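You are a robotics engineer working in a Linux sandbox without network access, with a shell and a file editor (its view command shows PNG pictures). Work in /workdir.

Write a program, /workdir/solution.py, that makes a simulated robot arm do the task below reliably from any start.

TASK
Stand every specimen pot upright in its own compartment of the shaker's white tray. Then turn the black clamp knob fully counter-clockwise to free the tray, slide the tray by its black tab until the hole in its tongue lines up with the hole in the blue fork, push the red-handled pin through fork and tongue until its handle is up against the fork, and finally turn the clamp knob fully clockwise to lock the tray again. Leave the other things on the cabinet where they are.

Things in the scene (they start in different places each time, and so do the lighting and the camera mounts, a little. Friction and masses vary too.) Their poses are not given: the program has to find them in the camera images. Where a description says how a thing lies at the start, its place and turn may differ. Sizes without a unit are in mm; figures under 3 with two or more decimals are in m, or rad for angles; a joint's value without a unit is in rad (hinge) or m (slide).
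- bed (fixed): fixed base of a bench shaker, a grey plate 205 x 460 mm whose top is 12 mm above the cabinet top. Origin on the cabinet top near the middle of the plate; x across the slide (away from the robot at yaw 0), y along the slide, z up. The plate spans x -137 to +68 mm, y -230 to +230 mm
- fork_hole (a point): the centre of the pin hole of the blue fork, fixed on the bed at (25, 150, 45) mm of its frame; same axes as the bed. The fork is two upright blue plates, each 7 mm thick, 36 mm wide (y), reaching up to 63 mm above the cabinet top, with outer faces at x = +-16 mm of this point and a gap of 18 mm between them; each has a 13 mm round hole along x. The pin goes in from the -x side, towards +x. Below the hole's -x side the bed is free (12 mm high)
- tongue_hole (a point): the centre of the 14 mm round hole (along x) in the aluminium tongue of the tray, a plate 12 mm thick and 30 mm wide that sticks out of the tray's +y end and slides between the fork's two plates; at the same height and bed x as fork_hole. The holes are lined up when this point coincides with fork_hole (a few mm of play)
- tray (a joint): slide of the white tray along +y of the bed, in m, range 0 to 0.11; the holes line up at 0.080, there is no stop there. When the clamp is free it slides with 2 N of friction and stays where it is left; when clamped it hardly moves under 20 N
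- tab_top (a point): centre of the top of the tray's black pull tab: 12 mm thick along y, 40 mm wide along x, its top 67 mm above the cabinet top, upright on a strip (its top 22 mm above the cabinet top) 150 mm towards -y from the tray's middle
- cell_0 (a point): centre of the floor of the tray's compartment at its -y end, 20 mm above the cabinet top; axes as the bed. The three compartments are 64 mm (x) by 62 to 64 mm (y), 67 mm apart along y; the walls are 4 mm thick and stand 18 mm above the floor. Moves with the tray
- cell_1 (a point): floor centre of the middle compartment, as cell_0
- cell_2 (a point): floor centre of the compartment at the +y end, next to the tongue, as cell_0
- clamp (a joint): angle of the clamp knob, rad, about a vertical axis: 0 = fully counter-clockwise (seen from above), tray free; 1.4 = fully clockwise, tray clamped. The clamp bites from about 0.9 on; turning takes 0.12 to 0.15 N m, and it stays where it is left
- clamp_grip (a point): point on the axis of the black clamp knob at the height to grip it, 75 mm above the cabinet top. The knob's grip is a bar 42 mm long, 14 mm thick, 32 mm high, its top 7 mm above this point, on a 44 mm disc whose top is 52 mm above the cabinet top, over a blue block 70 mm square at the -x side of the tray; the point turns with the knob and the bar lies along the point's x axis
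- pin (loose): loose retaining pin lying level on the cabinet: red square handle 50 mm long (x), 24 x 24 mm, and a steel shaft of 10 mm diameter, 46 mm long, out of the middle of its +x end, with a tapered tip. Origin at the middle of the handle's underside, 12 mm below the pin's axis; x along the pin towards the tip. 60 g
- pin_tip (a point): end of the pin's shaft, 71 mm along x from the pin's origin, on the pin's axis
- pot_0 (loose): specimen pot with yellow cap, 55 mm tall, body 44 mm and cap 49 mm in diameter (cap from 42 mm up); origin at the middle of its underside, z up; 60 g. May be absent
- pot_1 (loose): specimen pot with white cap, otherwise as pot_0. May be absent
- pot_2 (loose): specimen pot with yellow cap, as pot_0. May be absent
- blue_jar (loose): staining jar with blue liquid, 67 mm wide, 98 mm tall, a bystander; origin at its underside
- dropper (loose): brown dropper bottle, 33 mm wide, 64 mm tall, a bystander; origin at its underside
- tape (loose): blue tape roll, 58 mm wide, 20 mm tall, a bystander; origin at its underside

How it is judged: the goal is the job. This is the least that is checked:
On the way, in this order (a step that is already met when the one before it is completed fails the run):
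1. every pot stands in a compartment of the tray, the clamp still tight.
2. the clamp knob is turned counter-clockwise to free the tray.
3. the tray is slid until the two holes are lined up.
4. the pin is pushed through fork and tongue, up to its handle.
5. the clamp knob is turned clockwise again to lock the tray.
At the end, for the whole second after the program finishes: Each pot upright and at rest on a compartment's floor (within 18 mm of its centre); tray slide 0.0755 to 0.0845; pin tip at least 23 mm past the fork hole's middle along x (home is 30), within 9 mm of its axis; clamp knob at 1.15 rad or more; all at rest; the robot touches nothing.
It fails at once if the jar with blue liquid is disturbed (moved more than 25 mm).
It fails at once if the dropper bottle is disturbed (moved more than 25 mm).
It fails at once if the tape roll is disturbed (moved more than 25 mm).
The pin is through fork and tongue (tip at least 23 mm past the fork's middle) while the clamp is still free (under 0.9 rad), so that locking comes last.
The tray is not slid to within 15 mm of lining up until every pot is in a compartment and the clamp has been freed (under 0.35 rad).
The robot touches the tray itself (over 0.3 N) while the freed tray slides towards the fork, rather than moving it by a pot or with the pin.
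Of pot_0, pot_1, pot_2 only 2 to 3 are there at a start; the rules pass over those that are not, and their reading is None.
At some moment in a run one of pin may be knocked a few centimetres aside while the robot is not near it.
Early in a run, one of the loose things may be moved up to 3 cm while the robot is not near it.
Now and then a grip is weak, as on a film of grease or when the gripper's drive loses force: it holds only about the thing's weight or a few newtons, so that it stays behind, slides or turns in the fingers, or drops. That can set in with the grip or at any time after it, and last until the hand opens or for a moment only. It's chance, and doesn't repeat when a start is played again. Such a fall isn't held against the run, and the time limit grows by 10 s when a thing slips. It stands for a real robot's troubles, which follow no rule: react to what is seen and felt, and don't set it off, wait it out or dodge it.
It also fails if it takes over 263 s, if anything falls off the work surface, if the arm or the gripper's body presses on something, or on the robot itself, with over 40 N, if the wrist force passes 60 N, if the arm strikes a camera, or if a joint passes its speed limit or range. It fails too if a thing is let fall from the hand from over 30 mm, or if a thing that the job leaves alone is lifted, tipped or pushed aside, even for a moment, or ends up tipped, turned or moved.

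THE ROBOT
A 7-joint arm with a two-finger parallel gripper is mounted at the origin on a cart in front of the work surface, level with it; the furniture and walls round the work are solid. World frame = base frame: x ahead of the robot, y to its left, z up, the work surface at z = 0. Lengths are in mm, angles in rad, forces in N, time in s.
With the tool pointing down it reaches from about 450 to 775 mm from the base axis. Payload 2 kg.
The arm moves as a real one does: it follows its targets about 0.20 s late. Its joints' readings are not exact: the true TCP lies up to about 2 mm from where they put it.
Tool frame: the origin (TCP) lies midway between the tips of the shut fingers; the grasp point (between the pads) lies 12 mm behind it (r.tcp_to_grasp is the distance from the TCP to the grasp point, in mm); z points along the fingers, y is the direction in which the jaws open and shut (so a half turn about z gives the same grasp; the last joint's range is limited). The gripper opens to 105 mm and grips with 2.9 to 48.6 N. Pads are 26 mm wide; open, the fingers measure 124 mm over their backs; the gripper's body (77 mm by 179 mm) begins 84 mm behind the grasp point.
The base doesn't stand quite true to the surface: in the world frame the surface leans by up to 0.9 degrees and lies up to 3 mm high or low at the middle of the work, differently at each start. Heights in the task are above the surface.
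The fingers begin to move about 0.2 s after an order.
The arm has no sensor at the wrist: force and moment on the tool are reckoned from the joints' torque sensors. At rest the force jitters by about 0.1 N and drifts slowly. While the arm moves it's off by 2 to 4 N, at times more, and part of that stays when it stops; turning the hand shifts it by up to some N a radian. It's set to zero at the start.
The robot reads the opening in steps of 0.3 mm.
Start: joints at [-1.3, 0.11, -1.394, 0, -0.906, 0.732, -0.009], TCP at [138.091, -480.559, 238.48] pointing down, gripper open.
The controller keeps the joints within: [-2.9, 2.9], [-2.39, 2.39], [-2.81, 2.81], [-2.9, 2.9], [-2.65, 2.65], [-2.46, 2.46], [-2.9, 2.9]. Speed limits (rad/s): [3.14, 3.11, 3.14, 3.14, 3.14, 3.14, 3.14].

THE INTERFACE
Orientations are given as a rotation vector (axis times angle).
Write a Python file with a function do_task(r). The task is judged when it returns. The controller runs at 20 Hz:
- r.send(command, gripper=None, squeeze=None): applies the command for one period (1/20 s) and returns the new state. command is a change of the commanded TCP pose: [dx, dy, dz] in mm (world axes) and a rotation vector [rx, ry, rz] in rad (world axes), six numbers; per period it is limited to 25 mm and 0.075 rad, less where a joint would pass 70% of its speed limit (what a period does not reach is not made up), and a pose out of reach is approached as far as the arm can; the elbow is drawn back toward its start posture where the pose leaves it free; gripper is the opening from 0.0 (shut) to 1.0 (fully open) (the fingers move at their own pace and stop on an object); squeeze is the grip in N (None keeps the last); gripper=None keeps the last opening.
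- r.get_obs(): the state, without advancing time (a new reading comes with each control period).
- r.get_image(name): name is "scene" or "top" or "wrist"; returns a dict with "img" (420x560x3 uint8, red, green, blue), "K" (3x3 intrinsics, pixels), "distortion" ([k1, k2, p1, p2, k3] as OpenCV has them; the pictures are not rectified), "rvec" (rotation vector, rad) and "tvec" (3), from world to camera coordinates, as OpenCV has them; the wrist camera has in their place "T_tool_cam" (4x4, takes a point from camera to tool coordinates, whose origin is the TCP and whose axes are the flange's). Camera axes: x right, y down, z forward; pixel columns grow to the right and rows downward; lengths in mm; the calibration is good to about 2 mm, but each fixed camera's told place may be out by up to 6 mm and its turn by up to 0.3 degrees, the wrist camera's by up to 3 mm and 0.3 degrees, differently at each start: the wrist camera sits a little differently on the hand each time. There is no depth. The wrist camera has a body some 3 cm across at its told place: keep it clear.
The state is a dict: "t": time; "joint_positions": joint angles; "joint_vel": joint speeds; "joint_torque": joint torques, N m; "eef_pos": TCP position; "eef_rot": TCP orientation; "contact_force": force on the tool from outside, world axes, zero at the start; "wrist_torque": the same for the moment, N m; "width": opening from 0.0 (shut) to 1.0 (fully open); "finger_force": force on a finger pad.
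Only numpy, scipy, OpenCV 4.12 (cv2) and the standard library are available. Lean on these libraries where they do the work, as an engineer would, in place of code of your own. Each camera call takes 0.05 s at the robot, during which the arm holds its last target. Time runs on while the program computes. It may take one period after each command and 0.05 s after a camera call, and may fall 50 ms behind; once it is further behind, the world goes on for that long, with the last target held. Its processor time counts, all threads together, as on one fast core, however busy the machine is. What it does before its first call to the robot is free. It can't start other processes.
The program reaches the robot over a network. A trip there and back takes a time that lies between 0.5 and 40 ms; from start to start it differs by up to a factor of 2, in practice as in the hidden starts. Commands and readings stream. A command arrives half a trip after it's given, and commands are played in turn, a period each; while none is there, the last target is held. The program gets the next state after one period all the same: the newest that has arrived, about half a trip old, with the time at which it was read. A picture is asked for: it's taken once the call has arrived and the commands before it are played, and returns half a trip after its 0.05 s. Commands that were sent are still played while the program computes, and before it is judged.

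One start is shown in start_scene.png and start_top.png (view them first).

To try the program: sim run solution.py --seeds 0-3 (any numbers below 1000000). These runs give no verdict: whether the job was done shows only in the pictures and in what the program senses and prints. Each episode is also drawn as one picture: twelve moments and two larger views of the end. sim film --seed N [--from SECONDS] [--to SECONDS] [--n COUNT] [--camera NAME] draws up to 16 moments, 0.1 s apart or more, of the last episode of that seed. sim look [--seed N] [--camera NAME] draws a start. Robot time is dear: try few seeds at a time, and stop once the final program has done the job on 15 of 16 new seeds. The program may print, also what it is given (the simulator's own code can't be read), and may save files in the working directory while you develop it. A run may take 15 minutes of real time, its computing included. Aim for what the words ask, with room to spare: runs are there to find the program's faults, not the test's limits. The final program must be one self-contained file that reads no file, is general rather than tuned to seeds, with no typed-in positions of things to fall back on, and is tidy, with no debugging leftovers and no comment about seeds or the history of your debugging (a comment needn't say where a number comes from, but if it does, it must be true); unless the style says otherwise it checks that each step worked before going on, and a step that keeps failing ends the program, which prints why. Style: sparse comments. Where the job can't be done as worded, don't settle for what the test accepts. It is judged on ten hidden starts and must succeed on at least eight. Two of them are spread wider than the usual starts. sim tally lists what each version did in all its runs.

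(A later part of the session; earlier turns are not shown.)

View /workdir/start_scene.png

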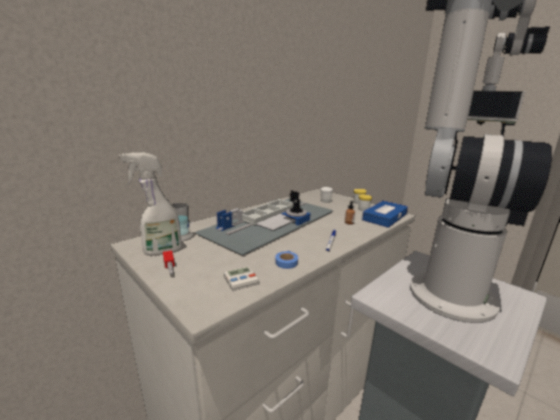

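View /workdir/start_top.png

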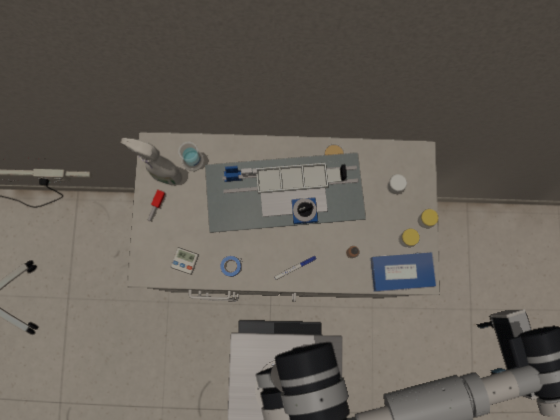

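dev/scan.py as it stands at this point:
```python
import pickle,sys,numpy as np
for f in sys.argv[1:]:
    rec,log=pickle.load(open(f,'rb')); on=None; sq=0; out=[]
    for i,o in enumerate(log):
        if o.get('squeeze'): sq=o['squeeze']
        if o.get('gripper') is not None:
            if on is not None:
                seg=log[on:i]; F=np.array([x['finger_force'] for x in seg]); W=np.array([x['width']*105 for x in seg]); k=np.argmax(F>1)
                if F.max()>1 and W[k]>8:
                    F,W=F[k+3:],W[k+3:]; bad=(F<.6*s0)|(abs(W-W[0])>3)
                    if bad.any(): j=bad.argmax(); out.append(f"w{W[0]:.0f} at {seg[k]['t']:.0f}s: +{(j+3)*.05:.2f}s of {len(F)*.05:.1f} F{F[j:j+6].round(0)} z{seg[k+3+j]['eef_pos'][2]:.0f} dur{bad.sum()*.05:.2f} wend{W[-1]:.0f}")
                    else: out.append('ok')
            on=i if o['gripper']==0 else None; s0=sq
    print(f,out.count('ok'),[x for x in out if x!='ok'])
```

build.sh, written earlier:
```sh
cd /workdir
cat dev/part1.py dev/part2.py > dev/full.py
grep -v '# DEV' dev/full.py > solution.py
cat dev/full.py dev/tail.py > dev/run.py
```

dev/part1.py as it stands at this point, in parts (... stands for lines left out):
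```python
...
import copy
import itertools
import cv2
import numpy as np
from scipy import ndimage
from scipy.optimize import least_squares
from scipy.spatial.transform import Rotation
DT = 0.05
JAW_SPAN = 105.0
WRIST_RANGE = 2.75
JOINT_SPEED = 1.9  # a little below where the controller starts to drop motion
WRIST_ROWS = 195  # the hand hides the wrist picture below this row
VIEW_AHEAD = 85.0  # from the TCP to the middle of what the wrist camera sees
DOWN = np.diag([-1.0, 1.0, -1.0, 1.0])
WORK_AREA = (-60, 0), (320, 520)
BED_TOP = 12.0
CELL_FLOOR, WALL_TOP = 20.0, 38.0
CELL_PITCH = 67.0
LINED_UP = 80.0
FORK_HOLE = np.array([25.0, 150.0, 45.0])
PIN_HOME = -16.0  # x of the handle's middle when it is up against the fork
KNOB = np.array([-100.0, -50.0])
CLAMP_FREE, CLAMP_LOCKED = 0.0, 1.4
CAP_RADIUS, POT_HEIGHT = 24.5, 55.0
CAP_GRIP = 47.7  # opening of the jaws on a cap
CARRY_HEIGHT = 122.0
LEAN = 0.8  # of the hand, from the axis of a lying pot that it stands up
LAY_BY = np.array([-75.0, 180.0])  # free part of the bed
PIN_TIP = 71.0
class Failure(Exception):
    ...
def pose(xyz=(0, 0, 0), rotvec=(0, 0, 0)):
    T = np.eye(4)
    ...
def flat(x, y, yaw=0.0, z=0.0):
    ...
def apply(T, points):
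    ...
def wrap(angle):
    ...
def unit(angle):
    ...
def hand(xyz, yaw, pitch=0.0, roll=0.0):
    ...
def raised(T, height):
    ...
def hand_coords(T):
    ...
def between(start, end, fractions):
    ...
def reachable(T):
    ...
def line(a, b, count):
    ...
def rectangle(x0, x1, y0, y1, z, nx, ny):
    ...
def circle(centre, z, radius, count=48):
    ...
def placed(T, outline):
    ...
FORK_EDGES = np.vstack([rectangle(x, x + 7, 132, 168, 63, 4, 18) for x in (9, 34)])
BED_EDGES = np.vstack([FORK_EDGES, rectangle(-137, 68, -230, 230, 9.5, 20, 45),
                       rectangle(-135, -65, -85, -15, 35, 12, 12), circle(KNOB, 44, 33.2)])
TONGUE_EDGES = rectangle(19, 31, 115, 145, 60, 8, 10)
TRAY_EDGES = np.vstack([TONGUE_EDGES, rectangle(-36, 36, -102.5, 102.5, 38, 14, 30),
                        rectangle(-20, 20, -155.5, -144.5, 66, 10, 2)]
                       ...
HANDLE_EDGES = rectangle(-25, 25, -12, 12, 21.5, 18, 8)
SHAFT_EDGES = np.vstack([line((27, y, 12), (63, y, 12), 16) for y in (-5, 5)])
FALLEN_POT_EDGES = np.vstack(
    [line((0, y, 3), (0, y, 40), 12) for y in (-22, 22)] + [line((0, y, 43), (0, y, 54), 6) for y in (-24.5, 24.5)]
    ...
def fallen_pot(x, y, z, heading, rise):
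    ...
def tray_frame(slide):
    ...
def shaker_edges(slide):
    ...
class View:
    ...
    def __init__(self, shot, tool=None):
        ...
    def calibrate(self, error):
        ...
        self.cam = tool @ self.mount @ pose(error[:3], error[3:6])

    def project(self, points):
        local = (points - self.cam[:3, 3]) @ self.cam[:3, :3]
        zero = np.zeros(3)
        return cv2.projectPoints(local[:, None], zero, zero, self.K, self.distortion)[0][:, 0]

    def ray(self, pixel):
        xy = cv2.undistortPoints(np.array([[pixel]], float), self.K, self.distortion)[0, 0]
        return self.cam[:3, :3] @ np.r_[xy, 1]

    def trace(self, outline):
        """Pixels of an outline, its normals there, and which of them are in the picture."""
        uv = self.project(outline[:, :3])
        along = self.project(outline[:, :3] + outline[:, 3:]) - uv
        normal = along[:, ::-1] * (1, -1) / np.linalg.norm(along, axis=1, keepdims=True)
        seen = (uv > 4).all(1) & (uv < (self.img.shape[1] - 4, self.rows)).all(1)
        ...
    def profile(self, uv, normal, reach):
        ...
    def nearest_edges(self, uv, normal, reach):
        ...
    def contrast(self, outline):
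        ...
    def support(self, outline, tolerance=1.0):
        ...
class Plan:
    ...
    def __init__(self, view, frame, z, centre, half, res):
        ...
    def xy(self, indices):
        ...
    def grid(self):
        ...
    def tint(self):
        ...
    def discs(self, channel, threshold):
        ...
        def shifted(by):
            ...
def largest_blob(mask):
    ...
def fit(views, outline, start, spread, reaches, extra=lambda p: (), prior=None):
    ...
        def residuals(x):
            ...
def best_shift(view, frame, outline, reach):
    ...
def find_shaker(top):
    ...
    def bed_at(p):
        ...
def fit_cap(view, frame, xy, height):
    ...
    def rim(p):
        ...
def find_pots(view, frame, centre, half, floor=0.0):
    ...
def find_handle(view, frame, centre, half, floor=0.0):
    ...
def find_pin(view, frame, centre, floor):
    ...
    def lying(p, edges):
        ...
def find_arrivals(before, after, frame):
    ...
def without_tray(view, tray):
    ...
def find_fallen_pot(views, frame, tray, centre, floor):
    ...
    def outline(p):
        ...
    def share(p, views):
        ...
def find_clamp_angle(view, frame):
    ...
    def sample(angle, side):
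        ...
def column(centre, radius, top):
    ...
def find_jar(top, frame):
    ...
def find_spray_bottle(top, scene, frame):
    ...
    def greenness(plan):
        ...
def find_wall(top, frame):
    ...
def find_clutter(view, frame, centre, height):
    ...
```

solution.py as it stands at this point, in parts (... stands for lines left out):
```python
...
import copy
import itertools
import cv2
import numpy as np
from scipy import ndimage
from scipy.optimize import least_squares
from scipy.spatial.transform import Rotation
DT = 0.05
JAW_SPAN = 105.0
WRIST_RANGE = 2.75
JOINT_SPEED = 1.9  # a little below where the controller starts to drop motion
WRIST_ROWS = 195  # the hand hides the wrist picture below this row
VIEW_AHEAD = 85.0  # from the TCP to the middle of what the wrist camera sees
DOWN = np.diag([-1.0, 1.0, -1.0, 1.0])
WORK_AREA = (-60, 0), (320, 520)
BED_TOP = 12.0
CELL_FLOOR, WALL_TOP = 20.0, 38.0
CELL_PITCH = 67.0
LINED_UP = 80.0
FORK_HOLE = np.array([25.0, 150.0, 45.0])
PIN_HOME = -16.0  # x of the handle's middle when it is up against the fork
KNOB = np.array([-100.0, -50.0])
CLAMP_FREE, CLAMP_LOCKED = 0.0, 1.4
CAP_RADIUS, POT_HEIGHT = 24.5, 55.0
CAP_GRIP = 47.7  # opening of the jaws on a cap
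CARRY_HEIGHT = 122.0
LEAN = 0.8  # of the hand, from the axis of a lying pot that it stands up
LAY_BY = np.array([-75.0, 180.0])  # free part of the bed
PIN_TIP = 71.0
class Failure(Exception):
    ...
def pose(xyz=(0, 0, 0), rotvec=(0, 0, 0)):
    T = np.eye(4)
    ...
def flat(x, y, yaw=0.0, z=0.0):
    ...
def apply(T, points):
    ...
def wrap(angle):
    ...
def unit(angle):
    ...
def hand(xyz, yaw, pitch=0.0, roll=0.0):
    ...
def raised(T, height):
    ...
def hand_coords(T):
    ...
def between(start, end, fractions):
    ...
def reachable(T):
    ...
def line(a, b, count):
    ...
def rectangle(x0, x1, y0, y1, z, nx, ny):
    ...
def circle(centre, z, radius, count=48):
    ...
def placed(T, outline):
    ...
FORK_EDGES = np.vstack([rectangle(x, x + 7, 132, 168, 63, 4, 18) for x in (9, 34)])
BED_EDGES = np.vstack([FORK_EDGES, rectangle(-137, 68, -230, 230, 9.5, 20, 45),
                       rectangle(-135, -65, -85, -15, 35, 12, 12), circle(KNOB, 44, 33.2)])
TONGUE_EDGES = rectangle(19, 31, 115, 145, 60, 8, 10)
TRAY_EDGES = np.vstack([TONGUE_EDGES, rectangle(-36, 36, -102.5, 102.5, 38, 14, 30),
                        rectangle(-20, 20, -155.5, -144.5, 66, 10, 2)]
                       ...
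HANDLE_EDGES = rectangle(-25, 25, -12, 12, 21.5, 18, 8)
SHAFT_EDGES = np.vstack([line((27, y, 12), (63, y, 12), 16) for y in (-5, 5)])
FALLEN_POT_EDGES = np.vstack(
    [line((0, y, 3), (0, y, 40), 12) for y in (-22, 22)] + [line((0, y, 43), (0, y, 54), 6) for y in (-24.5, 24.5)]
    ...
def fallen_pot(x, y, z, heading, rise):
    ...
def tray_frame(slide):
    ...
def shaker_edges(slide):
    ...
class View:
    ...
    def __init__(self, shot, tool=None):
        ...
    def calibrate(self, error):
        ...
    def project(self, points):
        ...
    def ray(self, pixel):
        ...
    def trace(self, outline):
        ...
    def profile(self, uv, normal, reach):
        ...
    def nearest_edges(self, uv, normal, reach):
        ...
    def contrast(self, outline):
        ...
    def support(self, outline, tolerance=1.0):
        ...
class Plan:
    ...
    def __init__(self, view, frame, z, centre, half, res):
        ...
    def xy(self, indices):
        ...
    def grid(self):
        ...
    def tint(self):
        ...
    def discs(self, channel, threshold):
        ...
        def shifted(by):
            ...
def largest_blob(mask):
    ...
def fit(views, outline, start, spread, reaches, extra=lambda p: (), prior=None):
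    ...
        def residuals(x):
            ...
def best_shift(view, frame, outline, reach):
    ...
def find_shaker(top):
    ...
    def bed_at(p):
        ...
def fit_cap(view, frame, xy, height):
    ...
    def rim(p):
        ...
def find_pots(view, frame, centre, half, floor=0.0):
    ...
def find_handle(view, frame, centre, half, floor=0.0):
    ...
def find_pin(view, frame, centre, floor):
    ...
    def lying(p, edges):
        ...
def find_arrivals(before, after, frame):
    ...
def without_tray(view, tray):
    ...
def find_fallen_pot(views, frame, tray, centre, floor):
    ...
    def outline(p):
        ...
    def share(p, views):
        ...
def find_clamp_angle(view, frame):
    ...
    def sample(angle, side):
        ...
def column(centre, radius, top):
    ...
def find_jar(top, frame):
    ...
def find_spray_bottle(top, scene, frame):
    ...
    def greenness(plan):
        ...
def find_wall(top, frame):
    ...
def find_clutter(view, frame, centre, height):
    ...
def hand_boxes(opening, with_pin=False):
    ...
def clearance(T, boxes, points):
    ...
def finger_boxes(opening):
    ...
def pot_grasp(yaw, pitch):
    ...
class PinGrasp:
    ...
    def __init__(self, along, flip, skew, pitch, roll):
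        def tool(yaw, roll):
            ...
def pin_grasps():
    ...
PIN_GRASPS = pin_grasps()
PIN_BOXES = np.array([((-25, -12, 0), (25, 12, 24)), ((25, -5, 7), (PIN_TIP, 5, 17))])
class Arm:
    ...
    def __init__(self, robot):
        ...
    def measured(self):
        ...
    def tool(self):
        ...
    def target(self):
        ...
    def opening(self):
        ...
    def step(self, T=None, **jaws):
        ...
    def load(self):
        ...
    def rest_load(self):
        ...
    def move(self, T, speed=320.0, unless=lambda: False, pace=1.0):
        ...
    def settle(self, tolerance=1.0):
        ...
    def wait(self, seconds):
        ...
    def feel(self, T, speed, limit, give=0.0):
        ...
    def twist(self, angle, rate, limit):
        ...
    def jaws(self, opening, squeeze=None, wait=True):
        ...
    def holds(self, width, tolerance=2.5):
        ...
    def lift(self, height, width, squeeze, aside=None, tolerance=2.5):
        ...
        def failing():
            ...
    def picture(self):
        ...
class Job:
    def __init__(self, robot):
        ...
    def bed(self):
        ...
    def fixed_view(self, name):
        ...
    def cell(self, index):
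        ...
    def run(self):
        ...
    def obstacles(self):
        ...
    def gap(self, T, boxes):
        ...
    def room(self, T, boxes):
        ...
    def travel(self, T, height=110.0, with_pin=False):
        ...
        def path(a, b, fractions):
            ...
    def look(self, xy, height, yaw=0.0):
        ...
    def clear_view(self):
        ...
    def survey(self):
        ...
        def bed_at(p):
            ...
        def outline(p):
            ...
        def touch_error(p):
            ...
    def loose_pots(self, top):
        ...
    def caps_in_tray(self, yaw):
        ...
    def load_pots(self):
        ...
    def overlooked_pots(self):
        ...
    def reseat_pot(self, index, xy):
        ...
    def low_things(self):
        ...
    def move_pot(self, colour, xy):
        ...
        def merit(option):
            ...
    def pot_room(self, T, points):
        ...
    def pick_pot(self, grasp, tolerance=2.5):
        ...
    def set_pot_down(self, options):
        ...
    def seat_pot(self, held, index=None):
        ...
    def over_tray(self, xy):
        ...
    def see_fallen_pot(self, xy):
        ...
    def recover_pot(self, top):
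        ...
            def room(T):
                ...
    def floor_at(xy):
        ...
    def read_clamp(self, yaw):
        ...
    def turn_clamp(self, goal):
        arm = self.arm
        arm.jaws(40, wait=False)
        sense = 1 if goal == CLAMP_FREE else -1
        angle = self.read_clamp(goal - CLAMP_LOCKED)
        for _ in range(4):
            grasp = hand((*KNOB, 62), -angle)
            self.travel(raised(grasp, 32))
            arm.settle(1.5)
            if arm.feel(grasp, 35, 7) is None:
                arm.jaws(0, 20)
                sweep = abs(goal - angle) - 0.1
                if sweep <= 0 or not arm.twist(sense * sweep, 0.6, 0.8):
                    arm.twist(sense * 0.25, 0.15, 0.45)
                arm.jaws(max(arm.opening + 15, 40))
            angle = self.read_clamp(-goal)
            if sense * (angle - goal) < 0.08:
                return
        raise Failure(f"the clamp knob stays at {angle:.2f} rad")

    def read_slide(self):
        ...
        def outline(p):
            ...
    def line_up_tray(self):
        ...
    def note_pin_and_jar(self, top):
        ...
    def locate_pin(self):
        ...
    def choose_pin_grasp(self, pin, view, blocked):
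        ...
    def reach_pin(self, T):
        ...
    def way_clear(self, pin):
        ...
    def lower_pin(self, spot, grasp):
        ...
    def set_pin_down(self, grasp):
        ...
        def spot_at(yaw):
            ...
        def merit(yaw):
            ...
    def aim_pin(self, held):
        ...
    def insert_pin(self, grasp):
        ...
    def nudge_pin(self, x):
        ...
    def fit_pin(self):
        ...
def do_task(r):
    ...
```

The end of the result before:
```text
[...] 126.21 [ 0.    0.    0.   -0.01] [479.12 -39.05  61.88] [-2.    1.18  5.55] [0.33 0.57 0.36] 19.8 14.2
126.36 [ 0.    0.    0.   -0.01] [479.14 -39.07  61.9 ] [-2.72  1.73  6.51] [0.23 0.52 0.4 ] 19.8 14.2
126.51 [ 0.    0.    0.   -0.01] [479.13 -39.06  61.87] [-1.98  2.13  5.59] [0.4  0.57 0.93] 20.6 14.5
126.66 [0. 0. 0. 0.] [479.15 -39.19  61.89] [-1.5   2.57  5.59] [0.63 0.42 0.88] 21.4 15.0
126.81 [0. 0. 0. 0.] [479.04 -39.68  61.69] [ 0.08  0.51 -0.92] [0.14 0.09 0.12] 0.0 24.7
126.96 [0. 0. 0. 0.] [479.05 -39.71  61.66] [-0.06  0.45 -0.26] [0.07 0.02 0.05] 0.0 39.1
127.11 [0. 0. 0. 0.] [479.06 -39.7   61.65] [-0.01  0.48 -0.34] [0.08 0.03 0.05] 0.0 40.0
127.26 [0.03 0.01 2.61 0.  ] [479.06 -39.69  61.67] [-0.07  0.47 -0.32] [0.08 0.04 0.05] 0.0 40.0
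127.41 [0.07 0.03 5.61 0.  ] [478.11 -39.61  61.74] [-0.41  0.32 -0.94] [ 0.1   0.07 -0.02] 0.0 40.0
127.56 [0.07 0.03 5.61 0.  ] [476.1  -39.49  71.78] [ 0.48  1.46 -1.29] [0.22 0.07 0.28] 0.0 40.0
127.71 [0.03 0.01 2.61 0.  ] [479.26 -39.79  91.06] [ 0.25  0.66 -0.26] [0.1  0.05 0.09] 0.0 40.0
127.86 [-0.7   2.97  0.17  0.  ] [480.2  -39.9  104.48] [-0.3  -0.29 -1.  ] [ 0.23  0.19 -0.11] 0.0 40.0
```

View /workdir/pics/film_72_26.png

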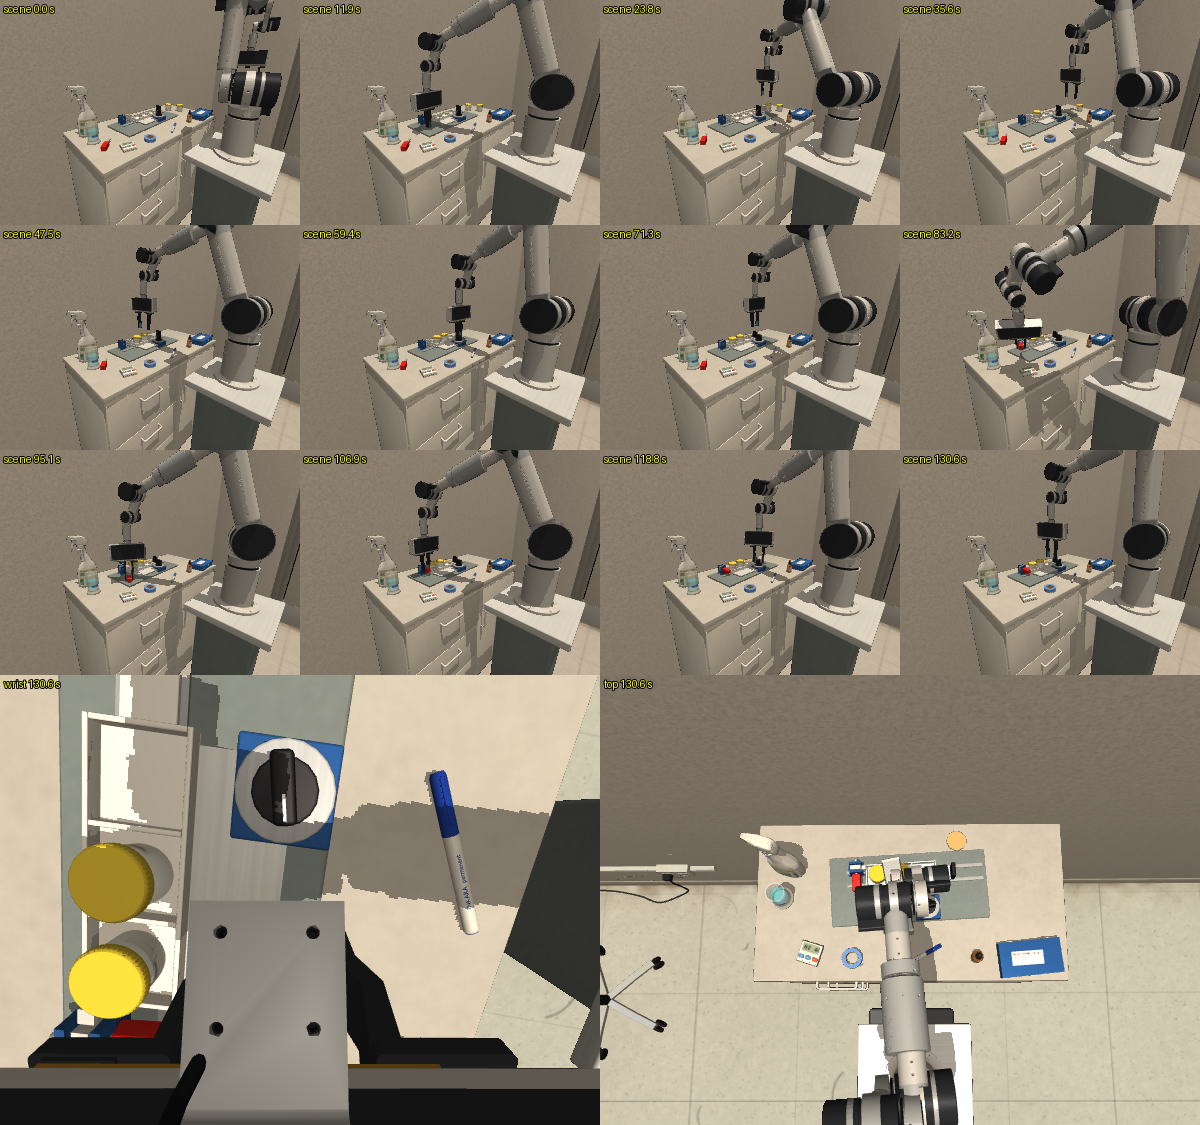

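```bash
cd /workdir && python3 - <<'E'
def rep(f,a,b):
    s=open(f).read(); assert s.count(a)==1,(a,s.count(a)); open(f,'w').write(s.replace(a,b))
p1,p2='dev/part1.py','dev/part2.py'
rep(p2,'arm.twist(sense * sweep, 0.6, 0.8)','arm.twist(sense * sweep, 0.6, 1.1)')
E
sh dev/build.sh; grep -n DEV solution.py; awk 'length>120{print FILENAME":"FNR": "length": "$0}' solution.py; python3 -m pyflakes solution.py 2>&1 | head; python3 - <<'E'
import ast,re
s=open('/workdir/solution.py').read()
t=ast.parse(s)
names=set()
for n in ast.walk(t):
    if isinstance(n,(ast.FunctionDef,ast.ClassDef)): names.add(n.name)
    if isinstance(n,ast.Name) and isinstance(n.ctx,ast.Store): names.add(n.id)
    if isinstance(n,ast.Attribute) and isinstance(n.ctx,ast.Store): names.add(n.attr)
print([n for n in names if len(re.findall(r'\b'+n+r'\b',s))<2])
for f in ast.walk(t):
    if isinstance(f,ast.FunctionDef):
        st={n.id for n in ast.walk(f) if isinstance(n,ast.Name) and isinstance(n.ctx,ast.Store)}|{a.arg for a in f.args.args}
        ld={n.id for n in ast.walk(f) if isinstance(n,ast.Name) and isinstance(n.ctx,ast.Load)}
        if st-ld-{'_'}: print(f.name,st-ld)
E
```

```text
solution.py:133: 124:     + [circle((0, 0), 54.5, 24, 32)] + [np.roll(circle((0, 0), z, r, 32), 7, 0)[:15] for z, r in ((0.5, 21.5), (42, 24.5))])
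solution.py:1139: 121:                 room = min(room, clearance(T @ np.linalg.inv(grasp.held), PIN_BOXES, np.vstack([low, self.obstacles()])))
['do_task', 'ray']
```

```bash
cd /workdir && python3 - <<'E'
def rep(f,a,b):
    s=open(f).read(); assert s.count(a)==1,(a,s.count(a)); open(f,'w').write(s.replace(a,b))
p1,p2='dev/part1.py','dev/part2.py'
rep(p1,'''    + [circle((0, 0), 54.5, 24, 32)] + [np.roll(''','''    + [circle((0, 0), 54.5, 24, 32)]
    + [np.roll(''')
rep(p1,'''    def ray(self, pixel):
        xy = cv2.undistortPoints(np.array([[pixel]], float), self.K, self.distortion)[0, 0]
        return self.cam[:3, :3] @ np.r_[xy, 1]

''','')
rep(p2,'''                room = min(room, clearance(T @ np.linalg.inv(grasp.held), PIN_BOXES, np.vstack([low, self.obstacles()])))
''','''                squared = T @ np.linalg.inv(grasp.held)
                room = min(room, clearance(squared, PIN_BOXES, np.vstack([low, self.obstacles()])))
''')
E
sh dev/build.sh; rm -f dev/logs/*.pk; sim run dev/run.py --seeds 40-45 2>&1 | cut -c1-160 | grep -v "grip\|cell\|shifts"
```

```text
seed 40: ran (132.98 s, 2.53 s of it while the program computed)
  peaks (forces smoothed over 0.04 s; joint_speed as a share of its limit): {'wrist_N': 17.1, 'joint_speed': 0.59}
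  printed:
    survey [-2.73  0.78  1.14] [-0.21  1.16  0.53] 47.35077897889864 [ 1.4   0.81 -1.69] [ 0.01  0.09 -0.08 -0.05 -0.04] [0.83 0.97 0.86 0.97 0.89]
    pot yellow [-189.77 -277.25] [array([-1.92,  0.39])] 22.5
      pot grasp [0. 0.] 4.6
      place [ 0.04 -0.15  1.46] 48.5 20.0
    pot yellow [-100.89 -331.33] [array([-1.86, -0.88])] 37.0
      pot grasp [-1.6  0. ] 15.0
      place [0.11 0.25 0.74] 47.3 20.0
    clamp 1.351 54.1
      stop [-99.5  -50.16  62.63   0.03  -0.    -0.  ] 14.5
    clamp 0.011 64.0
    slide [-0.03  0.04 80.68] 74.3
    pin [-40.81 377.44] [-38.66 380.13   0.89  -2.75] 0.0 76.4
      pin grasp (-19, 0, 0, -0.25, 0) 20.0
    pin [-38.66 380.13] [-38.78 380.35   0.89  -2.98] 0.0 86.4
      pin grasp (-19, 0, 0, -0.25, 0) 20.0
      lower [ 0.05 -0.42  0.26] 23.5 45.0
    pin [-95. 180.] [-93.47 180.57   6.28   7.77] 12.0 99.0
      pin grasp (3, 0, 0, 0, 0) 20.0
      lower [ 0.06 -0.33  0.83] 23.8 45.0
      aim [ 0.24 -0.  ] [ 0.44 -0.3 ] 1.0 [-14.01 149.9   46.37]
      push 0.67 23.8 45.0
    pin [-16. 150.] [-18.03 150.3   -0.01  25.62] 33.0 119.3
    clamp 0.011 121.2
      stop [-99.91 -50.05  62.61  -1.46  -0.     0.  ] 15.0
    clamp 1.389 131.6
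    Done: pots loaded, tray pinned and clamp locked.
    dev/logs/21743.pk
seed 41: ran (146.76 s, 3.27 s of it while the program computed)
  peaks (forces smoothed over 0.04 s; joint_speed as a share of its limit): {'wrist_N': 21.27, 'joint_speed': 0.47}
  printed:
    survey [ 2.02  1.82 -0.06] [0.17 0.38 0.05] 43.65533409214285 [-0.96  1.55  2.15] [-0.07 -0.02  0.18 -0.   -0.03] [0.45 0.86 0.75 0.77 0.56]
    pot white [-198.79 -219.08] [array([29.24, -1.7 ])] 22.9
      pot grasp [-1.6  0. ] 15.0
      place [ 0.04 -0.27 -0.41] 46.5 20.0
    pot yellow [-115.27 -314.03] [array([1.61, 0.87])] 36.3
      pot grasp [-1.6  0. ] 15.0
    pot yellow [-115.45 -314.25] [array([2.56, 0.66])] 51.2
      pot grasp [-1.6  0. ] 15.0
      place [ 0.14 -0.08 -3.76] 48.2 20.0
    clamp 1.319 67.8
      stop [-98.32 -49.79  62.66   0.03  -0.    -0.  ] 14.5
    clamp 0.028 77.7
    slide [-0.09  0.43 79.83] 88.0
    pin [-101.12  346.02] [-101.2   346.11    1.59   -4.15] 0.0 90.1
      pin grasp (3, 0, 0, 0.25, 0) 20.0
      lower [-0.01 -0.43  4.24] 23.8 45.0
    pin [-95. 180.] [-95.88 179.74   6.29  10.82] 12.0 104.8
      pin grasp (3, 0, 0, 0, 0) 20.0
    pin [-95.88 179.74] [-95.55 179.75   6.29  10.64] 12.0 114.3
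      pin grasp (3, 0, 0, 0, 0) 20.0
      lower [ 0.11 -0.56  1.35] 23.8 45.0
      aim [0.41 0.  ] [0.37 0.81] 1.0 [-14.   150.06  46.78]
      push 1.29 23.8 44.9
    pin [-16. 150.] [-18.83 150.6    0.    27.18] 33.0 133.5
    clamp 0.023 135.4
      stop [-99.17 -49.06  62.67  -1.43  -0.     0.  ] 14.5
    clamp 1.432 145.4
    Done: pots loaded, tray pinned and clamp locked.
    dev/logs/61601.pk
seed 42: ran (92.87 s, 2.36 s of it while the program computed)
  peaks (forces smoothed over 0.04 s; joint_speed as a share of its limit): {'wrist_N': 16.01, 'joint_speed': 0.47}
  printed:
    survey [-1.1   1.26  2.25] [0.54 0.54 0.03] 4.703680632064501 [0.76 0.46 1.  ] [-0.09 -0.02 -0.06 -0.05 -0.02] [0.96 0.95 0.92 1.   0.96]
    pot yellow [ -35.8  -306.48] [array([-0.9 ,  0.19])] 22.4
      pot grasp [-1.6  0. ] 15.0
      place [ 0.06 -0.27  0.36] 46.8 20.0
    pot yellow [-125.64 -357.52] [array([-0.9 ,  0.93])] 35.6
      pot grasp [-1.6  0. ] 15.0
      place [ 0.04 -0.36  1.24] 48.5 20.0
    pot white [ -50.9  -397.72] [array([-1.09, -0.03])] 48.6
      pot grasp [-1.6  0. ] 15.0
      place [ 0.04 -0.35  0.48] 48.2 20.0
    clamp 1.37 64.3
      stop [-98.99 -50.24  62.6    0.09  -0.    -0.  ] 15.6
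    clamp 0.019 74.6
    slide [-0.07  0.02 80.74] 87.1
    Stopped: the pin cannot be found.
    dev/logs/34559.pk
seed 43: ran (119.37 s, 2.27 s of it while the program computed)
  peaks (forces smoothed over 0.04 s; joint_speed as a share of its limit): {'wrist_N': 16.1, 'joint_speed': 0.47}
  printed:
    survey [1.74 2.6  2.13] [ 0.24  0.08 -0.33] 29.401650862134275 [-0.67  3.02  1.91] [-0.   -0.03 -0.19 -0.08 -0.04] [0.74 0.89 0.76 0.96 0.78]
    pot yellow [-186.89 -134.  ] [array([1.03, 0.87])] 22.8
      pot grasp [-2.8  0. ] 13.2
      place [ 0.02 -0.39 -0.23] 46.8 19.9
    pot white [ -19.09 -280.12] [] 36.3
      pot grasp [-1.6  0. ] 15.0
      place [ 0.04 -0.28 -1.97] 47.1 19.7
    pot yellow [-111.47 -316.23] [array([0.99, 1.61])] 49.0
      pot grasp [-1.6  0. ] 15.0
      place [ 0.04 -0.29 -1.17] 47.1 20.0
    clamp 1.277 64.8
      stop [-99.22 -49.77  62.65   0.05  -0.    -0.  ] 14.7
    clamp 0.026 74.6
    slide [-0.07  0.16 80.17] 85.6
    pin [-61.09 331.3 ] [-59.51 330.75   0.45  -2.47] 0.0 87.9
      pin grasp (3, 0, 0, 0, 0) 20.0
      lower [-0.02 -0.39  2.39] 23.8 45.0
      aim [0.13 0.  ] [ 0.11 -0.18] 1.0 [-14.06 149.95  47.8 ]
      push 0.39 23.8 45.0
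    pin [-16. 150.] [-18.13 149.86   6.28  27.57] 33.0 106.3
    clamp 0.026 108.2
      stop [-100.17  -50.38   62.62   -1.43   -0.      0.  ] 14.2
    clamp 1.378 118.0
    Done: pots loaded, tray pinned and clamp locked.
    dev/logs/44976.pk
seed 44: ran (153.78 s, 3.99 s of it while the program computed)
  peaks (forces smoothed over 0.04 s; joint_speed as a share of its limit): {'wrist_N': 20.82, 'joint_speed': 0.47}
  printed:
    survey [-0.91 -1.36  0.63] [-0.58  0.06 -0.26] 8.105300162226232 [1.2  0.12 2.3 ] [ 0.12  0.02 -0.14 -0.05 -0.  ] [0.94 0.93 0.91 0.99 0.91]
    pot yellow [ -83.77 -301.89] [array([0.6 , 0.59])] 22.4
      pot grasp [-1.1  0. ] 14.3
      place [ 0.15 -0.24 -0.1 ] 47.1 20.0
    pot yellow [  -5.12 -314.8 ] [array([0.78, 0.14])] 35.3
      pot grasp [-1.6  0. ] 15.0
    pot yellow [  -7.35 -314.93] [array([0.92, 1.04])] 51.4
      pot grasp [-1.6  0. ] 15.0
    pot yellow [  -7.49 -315.03] [array([1.  , 0.07])] 65.4
      pot grasp [-1.6  0. ] 15.0
      place [ 0.07 -0.31 -0.44] 47.3 20.0
    clamp 1.356 81.6
      stop [-99.42 -50.07  62.65   0.03  -0.    -0.  ] 14.5
    clamp 0.008 91.4
    slide [-0.08  0.13 80.31] 103.3
    pin [ -1.68 444.32] [ -0.55 446.75   4.69  -1.51] 0.0 105.8
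      pin grasp (3, 0, 0.35, -0.5, 0) 20.0
      lower [ 0.3  -0.45  0.66] 23.8 45.0
    pin [-87.43 195.67] [-86.93 195.88   5.39   9.52] 12.0 120.3
      pin grasp (3, 0, 0, 0, 0) 20.0
      lower [ 0.   -0.21  0.87] 23.8 45.0
      aim [-0.01  0.  ] [ 0.46 -0.14] 0.75 [-14.05 149.49  46.4 ]
      push 0.61 23.8 45.0
    pin [-16. 150.] [-18.28 149.67   6.29  27.5 ] 33.0 140.5
    clamp 0.009 142.2
      stop [-100.    -50.39   62.62   -1.44   -0.      0.  ] 14.5
    clamp 1.402 152.4
    Done: pots loaded, tray pinned and clamp locked.
    dev/logs/83994.pk
seed 45: ran (129.98 s, 2.62 s of it while the program computed)
  peaks (forces smoothed over 0.04 s; joint_speed as a share of its limit): {'wrist_N': 27.89, 'joint_speed': 0.47}
  printed:
    survey [ 0.46 -0.38  2.31] [0.   0.59 0.2 ] 25.5254716279594 [-0.49 -0.16 -1.05] [ 0.01 -0.05 -0.13 -0.06 -0.02] [0.87 0.92 0.91 0.92 0.88]
    pot white [-162.76 -292.95] [array([1.04, 0.79])] 22.6
      pot grasp [-0.9  0. ] 14.0
      place [ 0.09 -0.29  1.49] 46.8 20.0
    pot yellow [ -12.05 -295.18] [array([-0.04,  0.34])] 35.9
      pot grasp [-1.6  0. ] 15.0
      place [ 0.04 -0.24  0.58] 46.8 20.0
    clamp 1.351 52.1
      stop [-99.51 -50.2   62.63   0.02  -0.    -0.  ] 14.2
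    clamp 0.007 61.9
    slide [-0.06  0.19 80.23] 73.0
    pin [-110.22  258.82] [-108.55  259.1     1.43   -0.42] 0.0 74.8
      pin grasp (3, 0, 0, 0, 0) 20.0
      lower [ 0.01 -0.42  6.76] 23.8 45.0
    pin [-74. 150.] [-74.65 149.8    0.     9.84] 12.0 88.1
      pin grasp (3, 0, 0, 0, 0) 20.0
    pin [-74.65 149.8 ] [-81.45 145.49   0.14   9.44] 12.0 97.7
      pin grasp (3, 0, 0, 0, 0) 20.0
      lower [ 0.03 -0.06  0.68] 23.8 45.0
      aim [0.11 0.  ] [ 0.21 -0.17] 1.0 [-13.98 149.83  46.19]
      push 0.69 23.8 45.0
    pin [-16. 150.] [-18.33 150.2   -0.01  28.82] 33.0 115.3
    clamp 0.014 117.4
      stop [-99.89 -50.04  62.52  -1.52  -0.     0.  ] 16.2
    clamp 1.4 128.6
    Done: pots loaded, tray pinned and clamp locked.
    dev/logs/38700.pk
seed 40 drawn, picture: /workdir/pics/film_78_40.png
seed 41 drawn, picture: /workdir/pics/film_78_41.png
seed 42 drawn, picture: /workdir/pics/film_78_42.png
seed 43 drawn, picture: /workdir/pics/film_78_43.png
seed 44 drawn, picture: /workdir/pics/film_78_44.png
seed 45 drawn, picture: /workdir/pics/film_78_45.png
6 run
```

View /workdir/pics/film_78_42.png

View /workdir/pics/film_78_41.png

```bash
cd /workdir && cat dev/t10.py; tail -40 dev/run.py; python3 dev/scan.py dev/logs/[0-9]*.pk
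```

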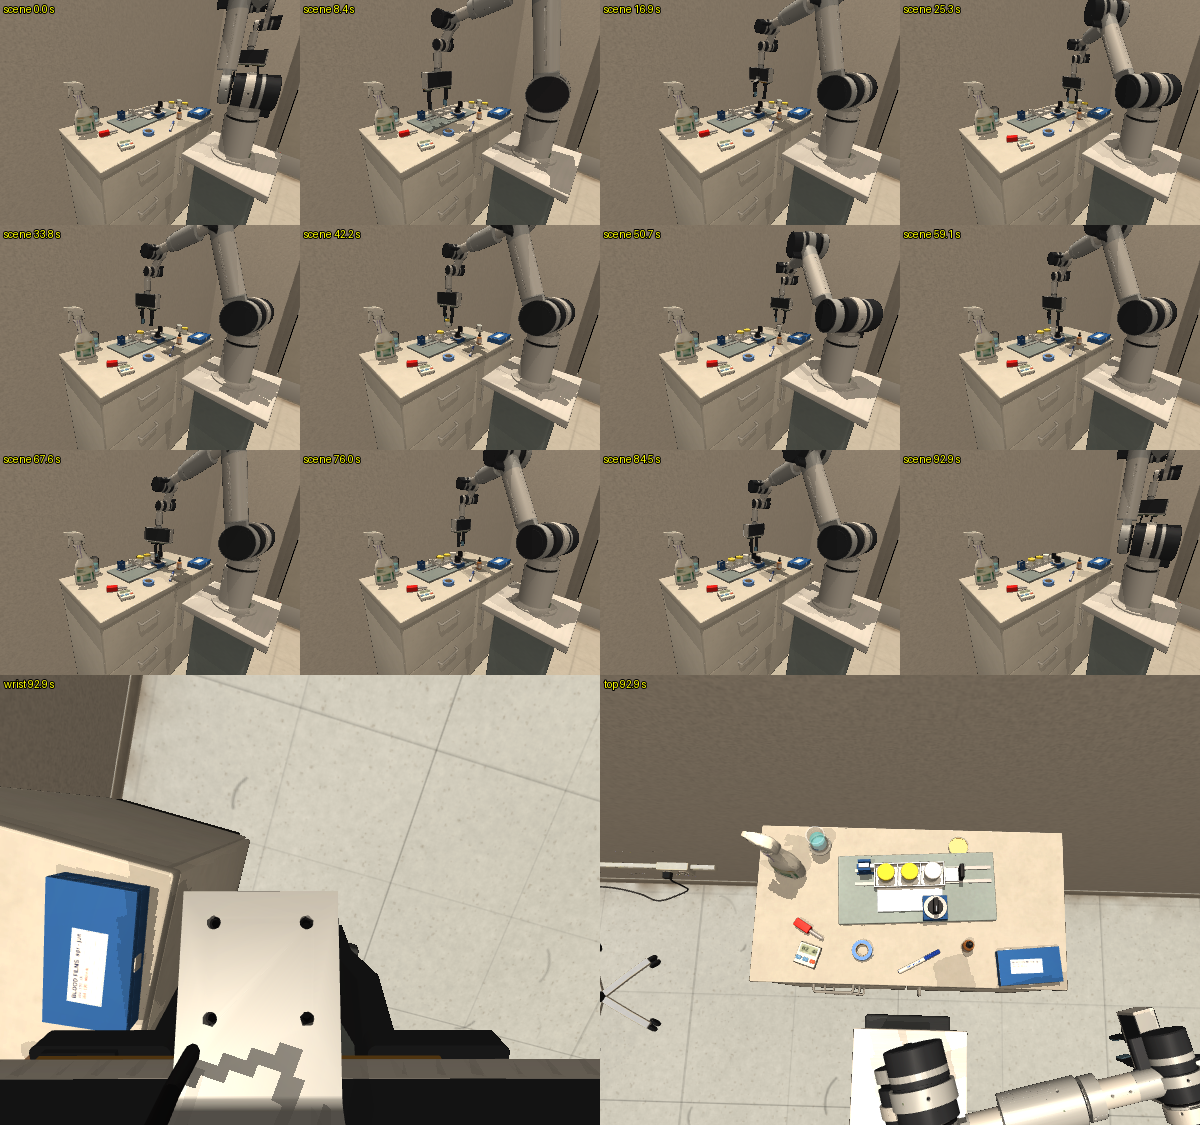

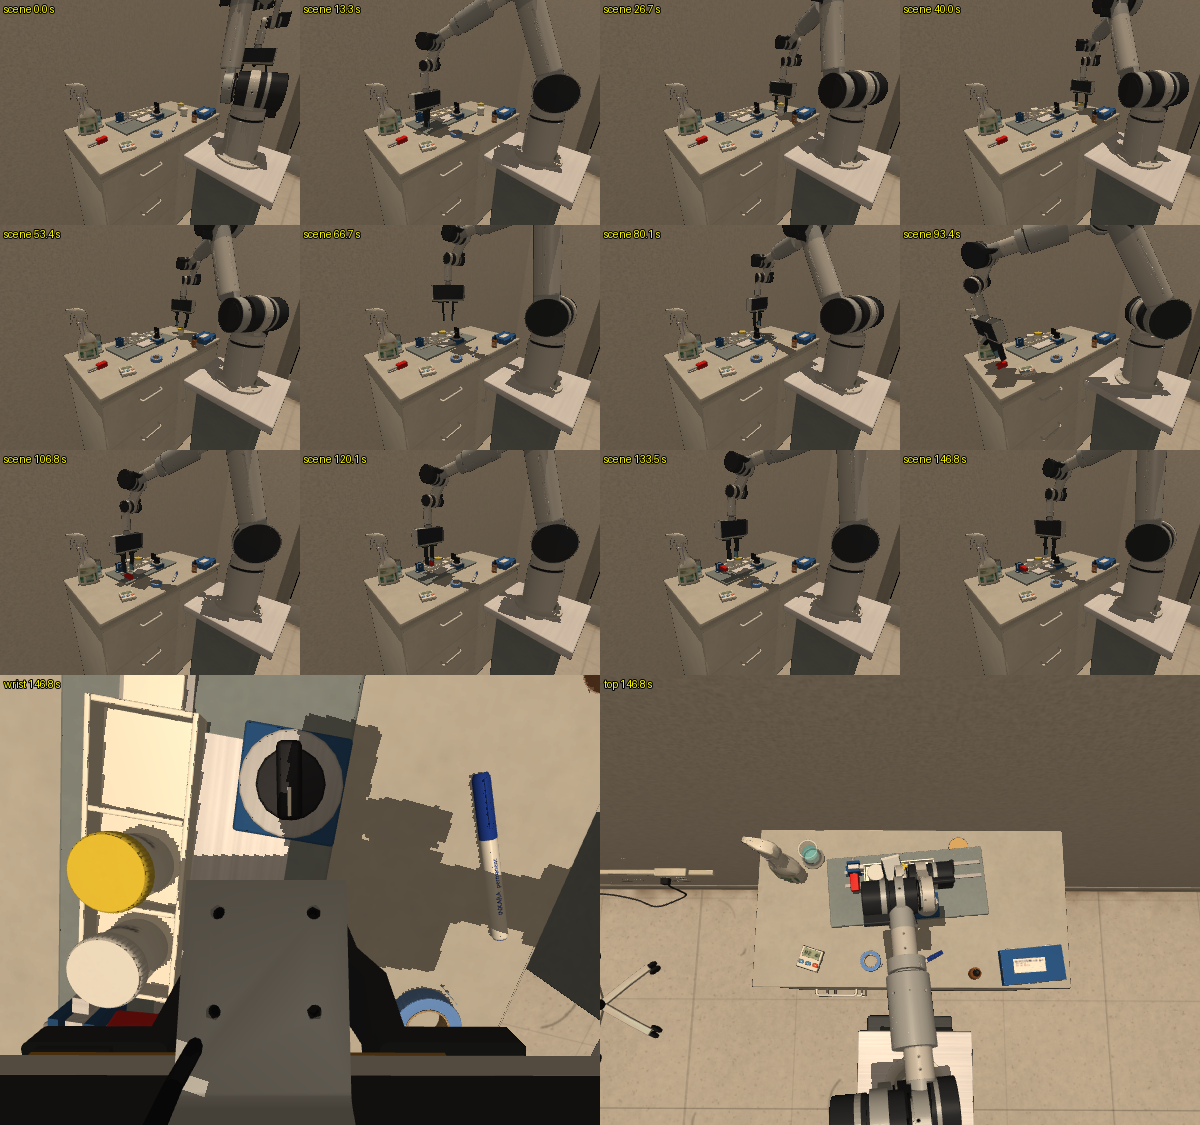

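```text
import sys; sys.path.insert(0,'dev')
from full import *
import pickle,glob,time
np.set_printoptions(precision=2,suppress=True,linewidth=160)
class Fake:
    def __init__(s,f): s.rec,s.log=pickle.load(open(f,'rb')); s.w=[d for d in s.rec if d['name']=='wrist']
    def get_obs(s): return s.log[0]
    def get_image(s,n): return [d for d in s.rec if d['name']==n][0]
def job(f):
    r=Fake(f); j=Job(r); it=iter(r.w)
    def look(*a):
        d=next(it); v=View(d,pose(d['o']['eef_pos'],d['o']['eef_rot'])); v.calibrate(j.arm.camera_error); return v
    j.look=look; j.travel=j.arm.jaws=j.arm.settle=j.arm.move=lambda *a,**k:None
    lo=min((o for o in r.log if o['t']<15),key=lambda o:o['eef_pos'][2])['eef_pos']
    j.arm.feel=lambda *a:apply(np.linalg.inv(j.bed),lo); t=time.process_time(); j.survey(); print('   t',round(time.process_time()-t,2))
    V=[look() for _ in r.w[5:]]
    return r,j,V
if __name__=='__main__':
  ims=[]
  for f in sorted(glob.glob('dev/logs/drop*.pk')):
    print(f); r,j,V=job(f)
    if 'drop' in f:
        top=View([d for d in r.rec if d['name']=='top'][-1]); A=find_arrivals(j.first_top,top,j.top_frame); print(j.loose_pots(top))
        for xy in A:
            vs=sorted(V[-2:],key=lambda v:np.linalg.norm(apply(np.linalg.inv(j.bed),v.cam[:3,3])[:2]-xy))
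            if not vs[0].trace(placed(j.bed,circle(xy,30,20)))[2].all(): continue
            t=time.process_time(); p,sh=find_fallen_pot(vs,j.bed,tray_frame(j.slide),xy,20); print(xy,p,sh,time.process_time()-t)
            im=vs[0].img[:220,:,::-1].astype(np.uint8).copy()
            for u in vs[0].project(placed(j.bed@fallen_pot(*p),FALLEN_POT_EDGES)[:,:3]): cv2.circle(im,tuple(u.round().astype(int)),0,(0,0,255))
            ims.append(cv2.resize(im,None,fx=1.5,fy=1.5))
    else:
        for v in V:
            c=apply(np.linalg.inv(j.bed),v.cam[:3,3])
            if abs(c[2]-298)<3 and c[1]>100:
                fl=33 if abs(c[0]+30)<15 and abs(c[1]-150)<12 else j.floor_at(c); p=find_pin(v,j.bed,c[:2]+(15,0),fl); print('  pin',p,fl)
                if fl==0 and p is not None: j.choose_pin_grasp(flat(*p[:3]),v,[])
  r,j,V=job('dev/logs/79476.pk'); v=V[0]; ims.append(cv2.resize(v.img[:220,:,::-1].astype(np.uint8),None,fx=1.5,fy=1.5))
  pl=Plan(v,j.bed,55,(2,-320),75,2); R,G,Bl=pl.tint()
  for xy in pl.discs(np.ascontiguousarray(Bl),0.0): print(xy,fit_cap(v,j.bed,xy,55))
  print(find_pots(v,j.bed,np.array([2,-320]),75))
  cv2.imwrite('dev/m.png',np.vstack(ims))
    def fit_pin(self):
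        arm, blocked = self.arm, []
        for _ in range(8):
            arm.jaws(38, wait=False)
            pin, hanging, view = self.locate_pin()
            if hanging:
                if pin[0, 3] > PIN_HOME - 3.5:  # a pin at home sags, which tips its top face back
                    return
                self.nudge_pin(pin[0, 3])
                continue
            grasp = self.choose_pin_grasp(pin, view, blocked)
            arm.jaws(grasp.opening, wait=False)
            if not self.reach_pin(pin @ grasp.approach):
                blocked.append(grasp.along)
                continue
            if arm.lift(45, grasp.width, 45, self.way_clear(pin)):
                blocked = []
                self.pin_xy = self.insert_pin(grasp) if grasp.suits_fork else self.set_pin_down(grasp)
            arm.jaws(grasp.width + 14)
            arm.move(raised(arm.target, 40))
        raise Failure("the pin could not be pushed home")


def do_task(r):
    try:
        Job(r).run()
    except Failure as failure:
        print(f"Stopped: {failure}.")
    else:
        print("Done: pots loaded, tray pinned and clamp locked.")

_do=do_task
def do_task(r):
    import sys,os,time,traceback; sys.path.insert(0,'/workdir/dev')
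    from rec import Rec
    np.set_printoptions(precision=2,suppress=True,linewidth=160)
    r=Rec(r)
    try: _do(r)
    except Exception: print(traceback.format_exc())
    f='dev/logs/%d.pk'%(int(r.rec[0]['img'].astype(int).sum())%100000); r.save(f); print(f)
dev/logs/21743.pk 7 ['w24 at 81s: +0.20s of 1.4 F[19.  4.  3.  3.  3.  3.] z10 dur1.35 wend24']
dev/logs/34559.pk 5 []
dev/logs/38700.pk 6 ['w24 at 80s: +2.35s of 5.2 F[25.  6.  4. 45. 45. 45.] z92 dur0.15 wend24', 'w24 at 92s: +0.60s of 2.4 F[19.  4.  3.  3.  0.  0.] z43 dur1.95 wend1']
dev/logs/44976.pk 7 []
dev/logs/61601.pk 7 ['w48 at 40s: +0.15s of 0.1 F[8.] z32 dur0.05 wend48', 'w24 at 110s: +0.25s of 1.6 F[22. 21. 21. 21. 21. 21.] z19 dur1.45 wend24']
dev/logs/83994.pk 7 ['w48 at 39s: +0.35s of 1.9 F[10.  8.  8.  8.  8.  8.] z37 dur1.65 wend48', 'w47 at 55s: +0.20s of 0.1 F[3.] z37 dur0.05 wend48']
```

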